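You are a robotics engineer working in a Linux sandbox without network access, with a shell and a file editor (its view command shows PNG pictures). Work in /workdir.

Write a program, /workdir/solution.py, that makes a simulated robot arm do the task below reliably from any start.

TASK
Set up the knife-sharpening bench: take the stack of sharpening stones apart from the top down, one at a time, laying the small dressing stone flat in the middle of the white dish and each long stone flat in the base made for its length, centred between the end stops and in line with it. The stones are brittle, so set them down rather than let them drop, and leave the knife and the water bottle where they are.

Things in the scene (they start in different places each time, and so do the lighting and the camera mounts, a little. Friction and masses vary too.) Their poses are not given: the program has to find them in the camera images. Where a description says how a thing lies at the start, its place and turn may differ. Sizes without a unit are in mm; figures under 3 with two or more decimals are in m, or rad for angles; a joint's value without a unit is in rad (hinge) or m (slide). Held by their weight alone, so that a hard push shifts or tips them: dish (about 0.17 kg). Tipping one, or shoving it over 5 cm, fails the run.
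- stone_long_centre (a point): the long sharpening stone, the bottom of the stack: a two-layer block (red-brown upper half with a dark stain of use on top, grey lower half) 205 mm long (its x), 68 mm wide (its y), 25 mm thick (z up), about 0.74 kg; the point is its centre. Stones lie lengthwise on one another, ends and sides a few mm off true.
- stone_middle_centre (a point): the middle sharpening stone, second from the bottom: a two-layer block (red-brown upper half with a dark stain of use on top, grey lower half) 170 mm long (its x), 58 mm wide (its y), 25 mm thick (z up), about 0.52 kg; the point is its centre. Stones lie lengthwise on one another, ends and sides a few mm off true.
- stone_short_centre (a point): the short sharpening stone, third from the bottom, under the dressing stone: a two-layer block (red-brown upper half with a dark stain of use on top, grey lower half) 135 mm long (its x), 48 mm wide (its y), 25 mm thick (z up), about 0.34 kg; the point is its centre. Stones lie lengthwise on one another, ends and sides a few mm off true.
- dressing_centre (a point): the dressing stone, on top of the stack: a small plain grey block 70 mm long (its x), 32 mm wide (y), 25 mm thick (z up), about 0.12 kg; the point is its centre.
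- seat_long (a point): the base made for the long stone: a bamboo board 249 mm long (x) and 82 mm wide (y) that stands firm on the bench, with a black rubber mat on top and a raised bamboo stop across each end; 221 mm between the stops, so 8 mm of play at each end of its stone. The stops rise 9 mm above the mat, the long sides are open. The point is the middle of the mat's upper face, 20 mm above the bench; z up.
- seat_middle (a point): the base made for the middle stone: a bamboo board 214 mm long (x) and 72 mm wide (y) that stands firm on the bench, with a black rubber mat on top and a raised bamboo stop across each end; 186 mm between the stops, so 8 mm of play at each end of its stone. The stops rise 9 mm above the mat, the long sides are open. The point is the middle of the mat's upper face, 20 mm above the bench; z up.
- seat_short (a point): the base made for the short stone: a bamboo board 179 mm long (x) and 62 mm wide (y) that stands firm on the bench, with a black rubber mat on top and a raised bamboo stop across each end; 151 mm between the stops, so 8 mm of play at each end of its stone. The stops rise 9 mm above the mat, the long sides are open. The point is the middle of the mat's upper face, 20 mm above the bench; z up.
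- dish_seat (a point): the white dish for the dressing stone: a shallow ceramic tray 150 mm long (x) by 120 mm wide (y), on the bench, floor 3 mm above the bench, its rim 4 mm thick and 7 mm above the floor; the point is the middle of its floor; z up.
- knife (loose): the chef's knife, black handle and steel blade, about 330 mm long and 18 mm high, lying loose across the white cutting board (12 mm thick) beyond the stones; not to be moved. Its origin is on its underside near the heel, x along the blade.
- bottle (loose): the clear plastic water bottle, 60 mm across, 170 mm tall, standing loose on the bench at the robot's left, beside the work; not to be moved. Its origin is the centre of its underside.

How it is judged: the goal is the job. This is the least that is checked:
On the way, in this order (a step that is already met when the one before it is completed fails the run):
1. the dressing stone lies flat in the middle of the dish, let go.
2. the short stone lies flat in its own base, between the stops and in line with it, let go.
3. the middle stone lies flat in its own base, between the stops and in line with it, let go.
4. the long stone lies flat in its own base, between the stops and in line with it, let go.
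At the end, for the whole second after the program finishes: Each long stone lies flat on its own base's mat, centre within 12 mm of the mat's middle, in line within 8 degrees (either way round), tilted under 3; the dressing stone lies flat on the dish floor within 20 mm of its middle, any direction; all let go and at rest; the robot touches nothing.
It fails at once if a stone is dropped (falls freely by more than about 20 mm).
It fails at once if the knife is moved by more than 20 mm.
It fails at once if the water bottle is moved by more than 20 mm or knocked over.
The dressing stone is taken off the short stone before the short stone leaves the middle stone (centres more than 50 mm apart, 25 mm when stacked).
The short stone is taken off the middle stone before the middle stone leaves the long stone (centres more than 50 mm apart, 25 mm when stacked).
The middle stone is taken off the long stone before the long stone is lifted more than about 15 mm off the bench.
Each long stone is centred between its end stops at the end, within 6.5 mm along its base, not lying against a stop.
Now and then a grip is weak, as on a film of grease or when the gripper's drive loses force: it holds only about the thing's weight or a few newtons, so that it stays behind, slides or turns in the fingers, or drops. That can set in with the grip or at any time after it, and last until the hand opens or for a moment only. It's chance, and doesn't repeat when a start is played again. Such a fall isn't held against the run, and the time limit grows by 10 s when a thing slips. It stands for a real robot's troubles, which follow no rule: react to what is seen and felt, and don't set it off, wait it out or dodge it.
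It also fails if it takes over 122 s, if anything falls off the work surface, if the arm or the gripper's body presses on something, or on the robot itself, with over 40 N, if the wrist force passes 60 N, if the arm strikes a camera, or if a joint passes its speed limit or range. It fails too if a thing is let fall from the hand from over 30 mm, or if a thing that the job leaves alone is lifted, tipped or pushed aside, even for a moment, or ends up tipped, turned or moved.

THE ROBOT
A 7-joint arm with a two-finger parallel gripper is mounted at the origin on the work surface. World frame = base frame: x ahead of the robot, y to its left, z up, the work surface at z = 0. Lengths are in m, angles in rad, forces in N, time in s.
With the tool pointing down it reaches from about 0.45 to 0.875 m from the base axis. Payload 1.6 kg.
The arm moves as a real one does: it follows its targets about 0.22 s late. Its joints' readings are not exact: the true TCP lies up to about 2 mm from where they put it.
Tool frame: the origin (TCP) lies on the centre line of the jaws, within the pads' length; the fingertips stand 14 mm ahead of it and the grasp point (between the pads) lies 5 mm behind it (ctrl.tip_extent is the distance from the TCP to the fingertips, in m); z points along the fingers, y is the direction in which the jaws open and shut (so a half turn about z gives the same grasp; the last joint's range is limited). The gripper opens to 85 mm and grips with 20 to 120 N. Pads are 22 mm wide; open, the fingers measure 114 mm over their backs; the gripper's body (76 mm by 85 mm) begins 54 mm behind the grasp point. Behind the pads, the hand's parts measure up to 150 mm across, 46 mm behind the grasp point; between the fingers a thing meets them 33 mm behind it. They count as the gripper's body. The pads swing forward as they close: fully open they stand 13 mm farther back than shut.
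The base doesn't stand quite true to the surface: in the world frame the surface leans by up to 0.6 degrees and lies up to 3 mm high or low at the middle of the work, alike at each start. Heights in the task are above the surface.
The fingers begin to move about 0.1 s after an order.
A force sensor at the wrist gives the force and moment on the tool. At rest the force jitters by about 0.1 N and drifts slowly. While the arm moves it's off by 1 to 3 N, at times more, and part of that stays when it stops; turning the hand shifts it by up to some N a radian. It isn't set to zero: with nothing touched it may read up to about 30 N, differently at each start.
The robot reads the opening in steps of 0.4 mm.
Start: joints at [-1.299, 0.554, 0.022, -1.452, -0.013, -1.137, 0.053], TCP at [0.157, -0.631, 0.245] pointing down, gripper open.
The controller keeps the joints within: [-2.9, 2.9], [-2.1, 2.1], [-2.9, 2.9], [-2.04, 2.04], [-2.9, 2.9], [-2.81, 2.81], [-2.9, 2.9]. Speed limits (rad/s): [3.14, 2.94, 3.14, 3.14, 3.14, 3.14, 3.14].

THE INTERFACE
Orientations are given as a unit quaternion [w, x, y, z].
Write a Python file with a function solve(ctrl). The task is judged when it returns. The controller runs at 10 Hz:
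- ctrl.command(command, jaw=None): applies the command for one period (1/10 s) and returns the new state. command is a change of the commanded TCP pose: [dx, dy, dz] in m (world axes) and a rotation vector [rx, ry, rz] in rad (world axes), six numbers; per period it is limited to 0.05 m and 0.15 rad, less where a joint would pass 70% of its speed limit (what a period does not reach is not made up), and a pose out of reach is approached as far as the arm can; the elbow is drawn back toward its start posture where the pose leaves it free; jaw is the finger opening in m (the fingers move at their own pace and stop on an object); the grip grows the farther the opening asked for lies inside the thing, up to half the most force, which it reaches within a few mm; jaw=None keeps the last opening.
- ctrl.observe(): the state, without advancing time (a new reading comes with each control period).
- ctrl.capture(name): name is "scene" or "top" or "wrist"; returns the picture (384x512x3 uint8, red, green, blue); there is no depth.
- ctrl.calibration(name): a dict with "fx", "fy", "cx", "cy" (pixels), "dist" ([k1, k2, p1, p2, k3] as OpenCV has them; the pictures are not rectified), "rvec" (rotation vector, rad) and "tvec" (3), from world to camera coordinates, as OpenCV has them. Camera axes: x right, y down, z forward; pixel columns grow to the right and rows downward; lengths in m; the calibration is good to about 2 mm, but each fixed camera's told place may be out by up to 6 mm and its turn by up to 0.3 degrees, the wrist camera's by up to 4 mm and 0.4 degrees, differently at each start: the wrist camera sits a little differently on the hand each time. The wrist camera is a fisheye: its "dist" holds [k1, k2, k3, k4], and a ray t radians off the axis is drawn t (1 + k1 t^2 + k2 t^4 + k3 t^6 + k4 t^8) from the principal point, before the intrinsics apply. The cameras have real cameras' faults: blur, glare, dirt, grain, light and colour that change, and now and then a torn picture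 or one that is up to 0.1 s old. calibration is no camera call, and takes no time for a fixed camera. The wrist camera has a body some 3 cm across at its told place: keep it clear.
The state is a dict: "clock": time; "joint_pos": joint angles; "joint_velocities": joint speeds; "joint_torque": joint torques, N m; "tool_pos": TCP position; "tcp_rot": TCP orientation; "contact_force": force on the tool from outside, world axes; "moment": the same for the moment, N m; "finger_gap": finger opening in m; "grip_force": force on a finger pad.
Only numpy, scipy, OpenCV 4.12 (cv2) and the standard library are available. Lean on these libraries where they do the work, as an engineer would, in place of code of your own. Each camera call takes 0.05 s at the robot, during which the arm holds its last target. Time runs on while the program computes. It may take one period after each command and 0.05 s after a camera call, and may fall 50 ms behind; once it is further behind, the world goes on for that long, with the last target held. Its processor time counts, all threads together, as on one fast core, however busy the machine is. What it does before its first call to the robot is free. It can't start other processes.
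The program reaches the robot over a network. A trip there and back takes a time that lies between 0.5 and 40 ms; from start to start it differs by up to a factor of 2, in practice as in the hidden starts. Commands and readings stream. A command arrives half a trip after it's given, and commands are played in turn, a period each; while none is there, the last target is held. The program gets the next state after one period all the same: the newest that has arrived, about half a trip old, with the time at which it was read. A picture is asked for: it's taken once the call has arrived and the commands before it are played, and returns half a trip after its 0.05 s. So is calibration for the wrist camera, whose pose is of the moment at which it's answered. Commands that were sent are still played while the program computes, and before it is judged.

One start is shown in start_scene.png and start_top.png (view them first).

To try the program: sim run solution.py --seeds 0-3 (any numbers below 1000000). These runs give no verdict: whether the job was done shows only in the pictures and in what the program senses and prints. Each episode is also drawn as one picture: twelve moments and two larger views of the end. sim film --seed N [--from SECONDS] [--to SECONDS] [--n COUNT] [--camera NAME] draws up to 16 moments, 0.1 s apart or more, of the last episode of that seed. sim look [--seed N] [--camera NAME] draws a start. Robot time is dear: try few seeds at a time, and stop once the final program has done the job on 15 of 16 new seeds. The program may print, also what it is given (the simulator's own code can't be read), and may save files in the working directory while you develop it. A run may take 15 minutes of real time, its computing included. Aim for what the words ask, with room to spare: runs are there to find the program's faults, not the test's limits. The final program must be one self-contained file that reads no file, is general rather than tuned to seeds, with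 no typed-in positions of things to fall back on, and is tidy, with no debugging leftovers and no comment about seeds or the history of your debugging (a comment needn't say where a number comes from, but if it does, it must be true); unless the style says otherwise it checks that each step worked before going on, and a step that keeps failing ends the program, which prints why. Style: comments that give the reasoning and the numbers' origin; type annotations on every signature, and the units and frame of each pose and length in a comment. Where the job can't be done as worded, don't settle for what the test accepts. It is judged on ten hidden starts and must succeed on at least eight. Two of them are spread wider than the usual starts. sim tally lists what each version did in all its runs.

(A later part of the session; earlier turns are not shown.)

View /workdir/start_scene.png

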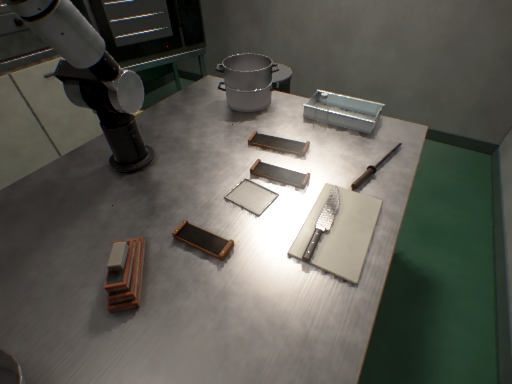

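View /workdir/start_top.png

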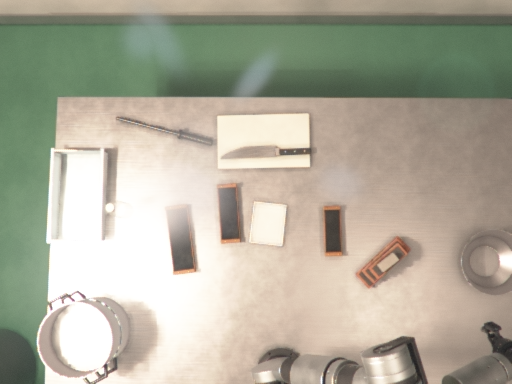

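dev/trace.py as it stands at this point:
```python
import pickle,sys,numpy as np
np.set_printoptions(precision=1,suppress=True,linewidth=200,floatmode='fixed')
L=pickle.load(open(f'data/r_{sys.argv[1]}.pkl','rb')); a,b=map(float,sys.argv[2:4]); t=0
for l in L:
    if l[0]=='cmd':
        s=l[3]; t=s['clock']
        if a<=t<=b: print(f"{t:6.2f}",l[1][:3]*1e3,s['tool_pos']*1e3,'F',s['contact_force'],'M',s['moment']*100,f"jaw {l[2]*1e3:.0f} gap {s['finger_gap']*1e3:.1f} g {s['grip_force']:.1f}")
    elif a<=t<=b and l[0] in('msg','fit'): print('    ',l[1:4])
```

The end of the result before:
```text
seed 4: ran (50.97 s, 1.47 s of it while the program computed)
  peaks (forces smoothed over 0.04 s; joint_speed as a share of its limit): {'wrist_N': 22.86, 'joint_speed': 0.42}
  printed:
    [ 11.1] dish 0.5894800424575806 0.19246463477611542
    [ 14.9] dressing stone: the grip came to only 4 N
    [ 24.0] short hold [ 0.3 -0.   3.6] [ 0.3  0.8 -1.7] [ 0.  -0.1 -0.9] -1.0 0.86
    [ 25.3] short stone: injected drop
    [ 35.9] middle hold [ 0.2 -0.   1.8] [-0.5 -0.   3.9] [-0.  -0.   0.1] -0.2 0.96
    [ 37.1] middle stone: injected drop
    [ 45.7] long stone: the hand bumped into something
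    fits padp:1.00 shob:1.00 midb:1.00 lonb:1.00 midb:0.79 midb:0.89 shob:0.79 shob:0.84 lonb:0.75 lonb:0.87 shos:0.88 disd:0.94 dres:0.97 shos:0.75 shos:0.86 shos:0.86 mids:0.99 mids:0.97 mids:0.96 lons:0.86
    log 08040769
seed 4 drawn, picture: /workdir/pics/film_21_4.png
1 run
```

View /workdir/pics/film_21_4.png

```bash
cd /workdir; python dev/trace.py 08040769 13.8 15.4; python dev/trace.py 08040769 21.8 23.2;  python dev/trace.py 08040769 33.8 35.2; python dev/trace.py 08040769 44.5 46.2
```

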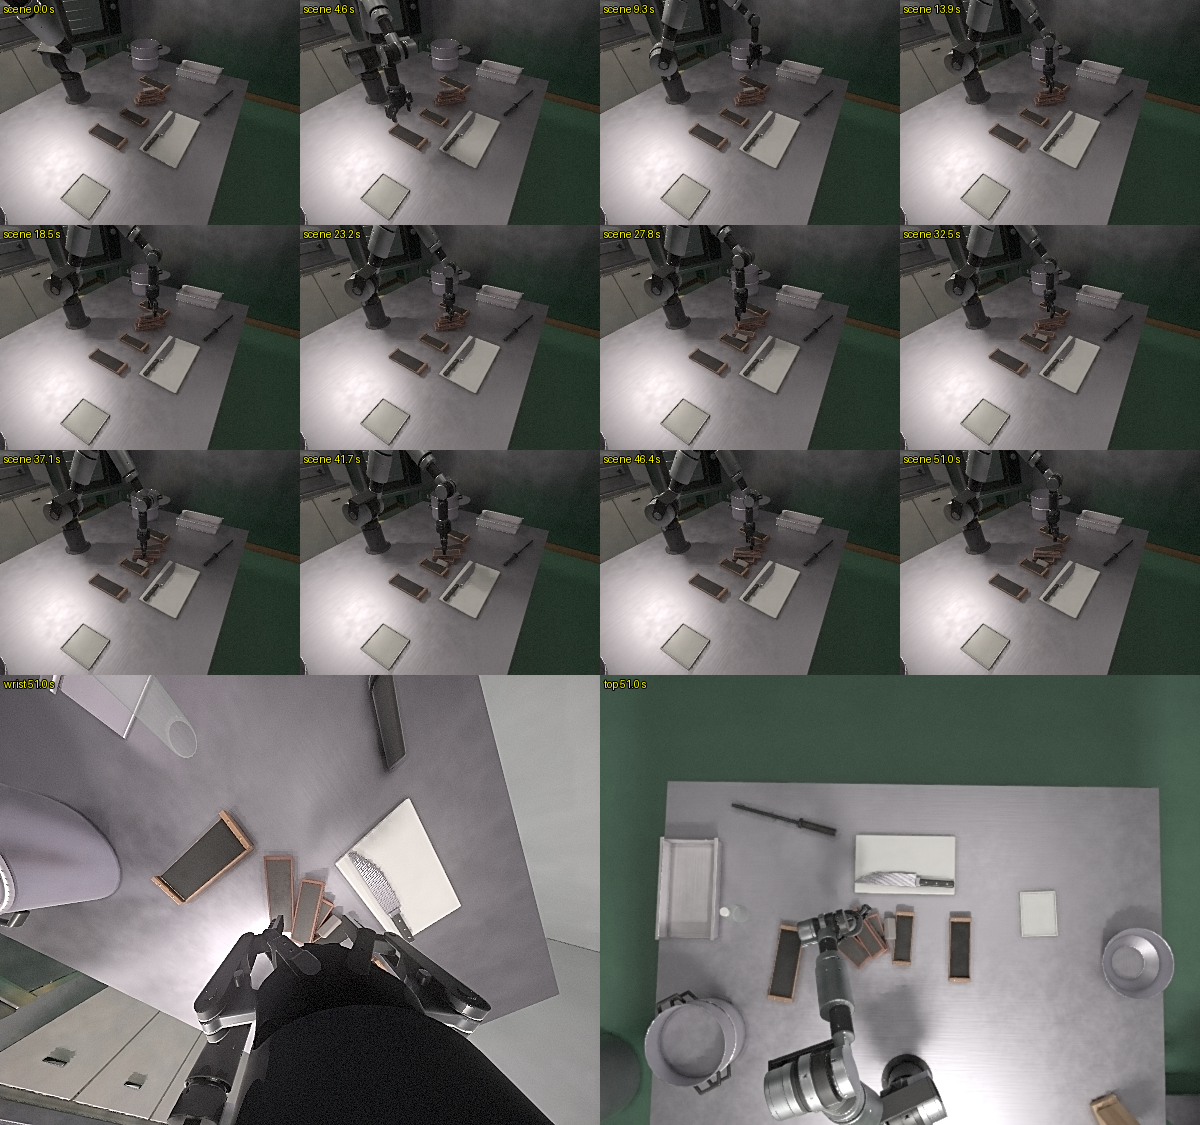

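```text
 13.89 [0.0 0.0 0.0] [456.6 216.0  97.6] F [-4.3 -0.1 -3.1] M [ 2.2 12.5 -4.7] jaw 52 gap 52.1 g 0.0
 13.99 [0.0 0.0 0.0] [456.5 216.0  97.2] F [-4.5  0.0 -3.0] M [ 3.0 12.4 -6.0] jaw 52 gap 52.1 g 0.0
 14.09 [0.0 0.0 0.0] [456.3 215.9  97.0] F [-4.2 -0.0 -3.1] M [ 3.1 14.3 -5.2] jaw 35 gap 52.1 g 0.0
 14.19 [0.0 0.0 0.0] [456.0 215.7  96.8] F [-4.3 -0.2 -3.1] M [ 3.2 12.7 -5.0] jaw 34 gap 43.6 g 0.0
 14.29 [0.0 0.0 0.0] [456.1 215.7  96.7] F [-4.7 -0.7 -3.3] M [-3.2 14.0 -5.0] jaw 32 gap 34.0 g 0.1
 14.39 [0.0 0.0 0.0] [456.4 215.8  96.8] F [-4.7 -0.5 -3.1] M [-4.3 11.7 -5.4] jaw 30 gap 32.0 g 0.1
 14.49 [0.0 0.0 0.0] [456.6 215.9  97.0] F [-5.4 -0.8 -1.2] M [-8.1 19.5 -4.2] jaw 28 gap 30.9 g 49.1
 14.59 [0.0 0.0 0.0] [456.6 215.9  97.1] F [-5.5 -1.0  0.9] M [-10.6  29.5  -4.8] jaw 23 gap 30.9 g 59.6
 14.69 [0.0 0.0 0.0] [456.6 215.9  97.0] F [-6.2 -1.2  2.5] M [-17.2  41.7  -4.8] jaw 23 gap 30.9 g 59.7
 14.79 [0.0 0.0 0.0] [456.5 216.0  96.8] F [-4.6 -0.5 -2.9] M [-3.7 12.4 -5.5] jaw 23 gap 32.0 g 4.6
 14.89 [0.0 0.0 0.0] [456.6 216.1  96.7] F [-4.7 -0.7 -3.1] M [-3.3 14.1 -5.0] jaw 23 gap 32.0 g 3.7
     (14.8917, 'dressing stone: the grip came to only 4 N')
 14.99 [0.0 0.0 0.0] [456.6 216.1  96.7] F [-4.8 -0.4 -3.3] M [-1.0 14.1 -4.9] jaw 46 gap 32.0 g 3.6
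 15.09 [0.0 0.0 0.0] [456.7 216.2  96.8] F [-4.7 -0.6 -3.1] M [ 2.8 14.1 -4.0] jaw 46 gap 40.1 g 0.0
 15.19 [0.0 0.0 0.0] [456.8 216.2  96.8] F [-4.5 -0.5 -3.3] M [ 2.5 13.8 -3.9] jaw 46 gap 45.9 g 0.0
 15.29 [0.0 0.0 0.0] [456.9 216.2  96.9] F [-4.7 -0.3 -3.2] M [ 2.1 14.1 -5.4] jaw 46 gap 45.9 g 0.0
 15.39 [0.0 0.0 4.0] [456.8 216.1  96.9] F [-4.2 -0.5 -2.9] M [ 2.9 13.1 -5.8] jaw 46 gap 45.9 g 0.0
 21.81 [-0.0  0.0 -4.5] [456.3 216.4  87.6] F [-5.2 -0.3 -2.8] M [ 3.4 13.2 -5.8] jaw 68 gap 67.9 g 0.0
 21.91 [-0.0  0.0 -3.2] [456.1 216.6  82.8] F [-5.1 -0.4 -2.9] M [ 3.2 13.0 -4.7] jaw 68 gap 67.9 g 0.0
 22.01 [-0.0  0.0 -1.2] [456.0 216.7  78.4] F [-4.3  0.4 -2.8] M [ 3.2 12.6 -5.5] jaw 68 gap 67.9 g 0.0
 22.11 [0.0 0.0 0.0] [455.9 216.8  75.1] F [-4.6 -0.0 -3.3] M [ 2.4 13.0 -5.1] jaw 68 gap 67.9 g 0.0
 22.21 [0.0 0.0 0.0] [455.9 216.9  73.2] F [-4.3  0.0 -3.6] M [ 2.7 11.6 -5.2] jaw 68 gap 67.9 g 0.0
 22.31 [0.0 0.0 0.0] [456.0 217.0  72.5] F [-4.3  0.1 -3.4] M [ 4.1 12.9 -5.3] jaw 68 gap 67.9 g 0.0
 22.41 [0.0 0.0 0.0] [456.1 216.9  72.2] F [-4.6  0.3 -3.1] M [ 1.9 13.1 -5.4] jaw 68 gap 67.9 g 0.0
 22.51 [0.0 0.0 0.0] [456.1 217.0  72.1] F [-4.6 -0.0 -2.9] M [ 3.5 14.1 -5.9] jaw 51 gap 67.9 g 0.0
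 22.61 [0.0 0.0 0.0] [456.1 217.0  71.9] F [-4.4 -0.1 -3.3] M [ 3.6 13.4 -5.2] jaw 50 gap 59.8 g 0.0
 22.71 [0.0 0.0 0.0] [456.0 216.9  71.8] F [-4.4 -0.3 -2.9] M [ 3.6 14.1 -4.4] jaw 48 gap 50.2 g 0.0
 22.81 [0.0 0.0 0.0] [455.9 217.1  71.8] F [-6.0 -0.3 -1.3] M [-0.4 32.6 -6.6] jaw 46 gap 47.9 g 1.2
 22.91 [0.0 0.0 0.0] [455.9 217.1  72.0] F [-8.0  0.7 15.3] M [ 23.4  80.7 -17.1] jaw 44 gap 47.1 g 50.6
 23.01 [0.0 0.0 0.0] [455.9 217.1  72.1] F [-8.3  1.1 17.2] M [ 35.2  90.0 -17.9] jaw 39 gap 46.7 g 58.9
 23.11 [0.0 0.0 0.0] [455.9 217.1  72.0] F [-6.0  1.0  4.7] M [ 17.4  39.5 -16.1] jaw 39 gap 46.7 g 61.7
 33.86 [-0.0  0.0 -1.2] [460.4 221.8  46.9] F [-4.2  0.9 -3.3] M [ 2.5 12.9 -3.6] jaw 78 gap 78.0 g 0.0
 33.96 [0.0 0.0 0.0] [460.4 221.7  43.5] F [-4.9 -0.4 -3.1] M [ 3.7 12.9 -4.9] jaw 78 gap 78.0 g 0.0
 34.06 [0.0 0.0 0.0] [460.4 221.8  41.6] F [-4.6 -0.1 -3.2] M [ 2.4 15.6 -4.7] jaw 78 gap 78.0 g 0.0
 34.16 [0.0 0.0 0.0] [460.5 221.8  40.9] F [-4.5 -0.3 -3.4] M [ 2.9 13.8 -5.8] jaw 78 gap 78.0 g 0.0
 34.26 [0.0 0.0 0.0] [460.6 221.9  40.6] F [-4.5 -0.2 -3.1] M [ 1.5 13.4 -5.3] jaw 78 gap 78.0 g 0.0
 34.36 [0.0 0.0 0.0] [460.6 221.9  40.5] F [-4.6 -0.1 -3.2] M [ 2.8 13.7 -5.2] jaw 61 gap 78.0 g 0.0
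 34.46 [0.0 0.0 0.0] [460.6 221.9  40.4] F [-4.6 -0.2 -3.3] M [ 1.3 13.6 -4.5] jaw 60 gap 69.9 g 0.0
 34.56 [0.0 0.0 0.0] [460.6 221.9  40.3] F [-4.6 -0.3 -3.1] M [ 3.4 13.1 -6.0] jaw 58 gap 60.2 g 0.0
 34.66 [0.0 0.0 0.0] [460.7 221.8  40.3] F [-3.9 -2.0 -0.1] M [-28.9  -0.7 -10.9] jaw 56 gap 57.9 g 2.3
 34.76 [0.0 0.0 0.0] [460.7 221.8  40.6] F [-5.9 -2.2 13.5] M [-40.6  29.6 -27.4] jaw 54 gap 57.1 g 57.4
 34.86 [0.0 0.0 0.0] [460.7 221.8  40.6] F [-6.4 -1.7 14.8] M [-31.5  40.2 -27.7] jaw 49 gap 57.1 g 60.0
 34.96 [0.0 0.0 0.0] [460.7 221.8  40.6] F [-6.3 -1.8 15.2] M [-31.8  37.9 -27.4] jaw 49 gap 57.1 g 60.0
 35.06 [0.0 0.0 0.0] [460.7 221.8  40.6] F [-6.6 -1.8 15.2] M [-32.3  38.8 -26.1] jaw 49 gap 57.1 g 60.0
 35.16 [0.0 0.0 3.9] [460.7 221.8  40.6] F [-6.3 -1.5 15.1] M [-32.0  38.3 -26.5] jaw 49 gap 57.1 g 60.0
 44.51 [-0.1 -0.0 -3.7] [456.0 219.1  63.5] F [-4.9 -0.5 -3.0] M [ 2.9 13.1 -5.6] jaw 85 gap 84.9 g 0.0
 44.61 [0.0 0.0 0.0] [455.7 218.8  52.5] F [-4.3 -0.3 -3.9] M [ 2.5 13.2 -5.4] jaw 85 gap 84.9 g 0.0
 44.71 [0.0 0.0 0.0] [455.8 218.7  46.4] F [-4.7 -0.1 -4.1] M [ 3.5 13.7 -5.8] jaw 85 gap 84.9 g 0.0
 44.81 [0.0 0.0 0.0] [456.1 218.7  44.1] F [-4.5  0.6 -3.4] M [ 9.2 15.7 -5.6] jaw 85 gap 84.9 g 0.2
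 44.91 [0.0 0.0 0.0] [456.2 219.0  43.2] F [-5.8  1.2 -2.1] M [22.1 30.6 -5.0] jaw 85 gap 84.9 g 0.9
 45.01 [0.0 0.0 0.0] [456.4 219.0  42.8] F [-6.0  1.3 -2.2] M [21.3 30.2 -5.7] jaw 85 gap 84.9 g 0.9
 45.11 [-0.0  0.0 -1.2] [456.5 218.9  42.4] F [-5.5  1.2 -2.0] M [27.9 27.3 -3.3] jaw 85 gap 84.9 g 0.9
 45.21 [-0.0  0.0 -3.2] [456.6 218.9  42.0] F [-5.4  1.7 -1.8] M [31.2 24.5 -3.4] jaw 85 gap 84.9 g 1.0
 45.31 [-0.0  0.0 -4.5] [456.8 218.9  40.8] F [-4.9  2.1 -1.4] M [38.5 15.4  1.2] jaw 85 gap 84.9 g 1.1
 45.41 [-0.0  0.0 -5.1] [456.9 219.1  38.3] F [-4.3  2.4 -1.9] M [43.5  6.9  4.6] jaw 85 gap 84.9 g 1.0
 45.51 [-0.0  0.0 -5.1] [456.7 219.0  34.4] F [-3.9  2.6 -3.1] M [49.1  6.4  5.9] jaw 85 gap 84.9 g 1.1
 45.61 [-0.0  0.0 -4.5] [456.6 218.9  29.8] F [-6.9  3.9 10.9] M [20.4 -3.4  1.5] jaw 85 gap 84.9 g 7.2
 45.71 [-0.0  0.6 15.0] [457.1 219.1  26.2] F [-5.7  2.4  5.0] M [ 9.0  2.5 -2.7] jaw 85 gap 84.9 g 3.8
     (45.7083, 'long stone: the hand bumped into something')
 45.81 [0.0 0.0 0.0] [455.9 218.3  23.9] F [-4.5 -0.7 -2.8] M [ 2.9 12.9 -5.8] jaw 85 gap 84.9 g 0.0
 45.91 [0.0 0.0 0.0] [455.1 218.2  26.5] F [-4.9  0.8 -3.2] M [20.6 21.7 -3.7] jaw 85 gap 84.9 g 0.4
 46.01 [0.0 0.0 0.0] [455.5 218.3  30.0] F [-6.2  2.0 -3.3] M [48.8 41.6 -3.4] jaw 85 gap 84.9 g 1.5
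 46.11 [0.0 0.0 4.0] [455.4 218.4  31.7] F [-5.1  0.2 -3.8] M [14.7 25.6 -5.1] jaw 85 gap 84.9 g 0.4
```

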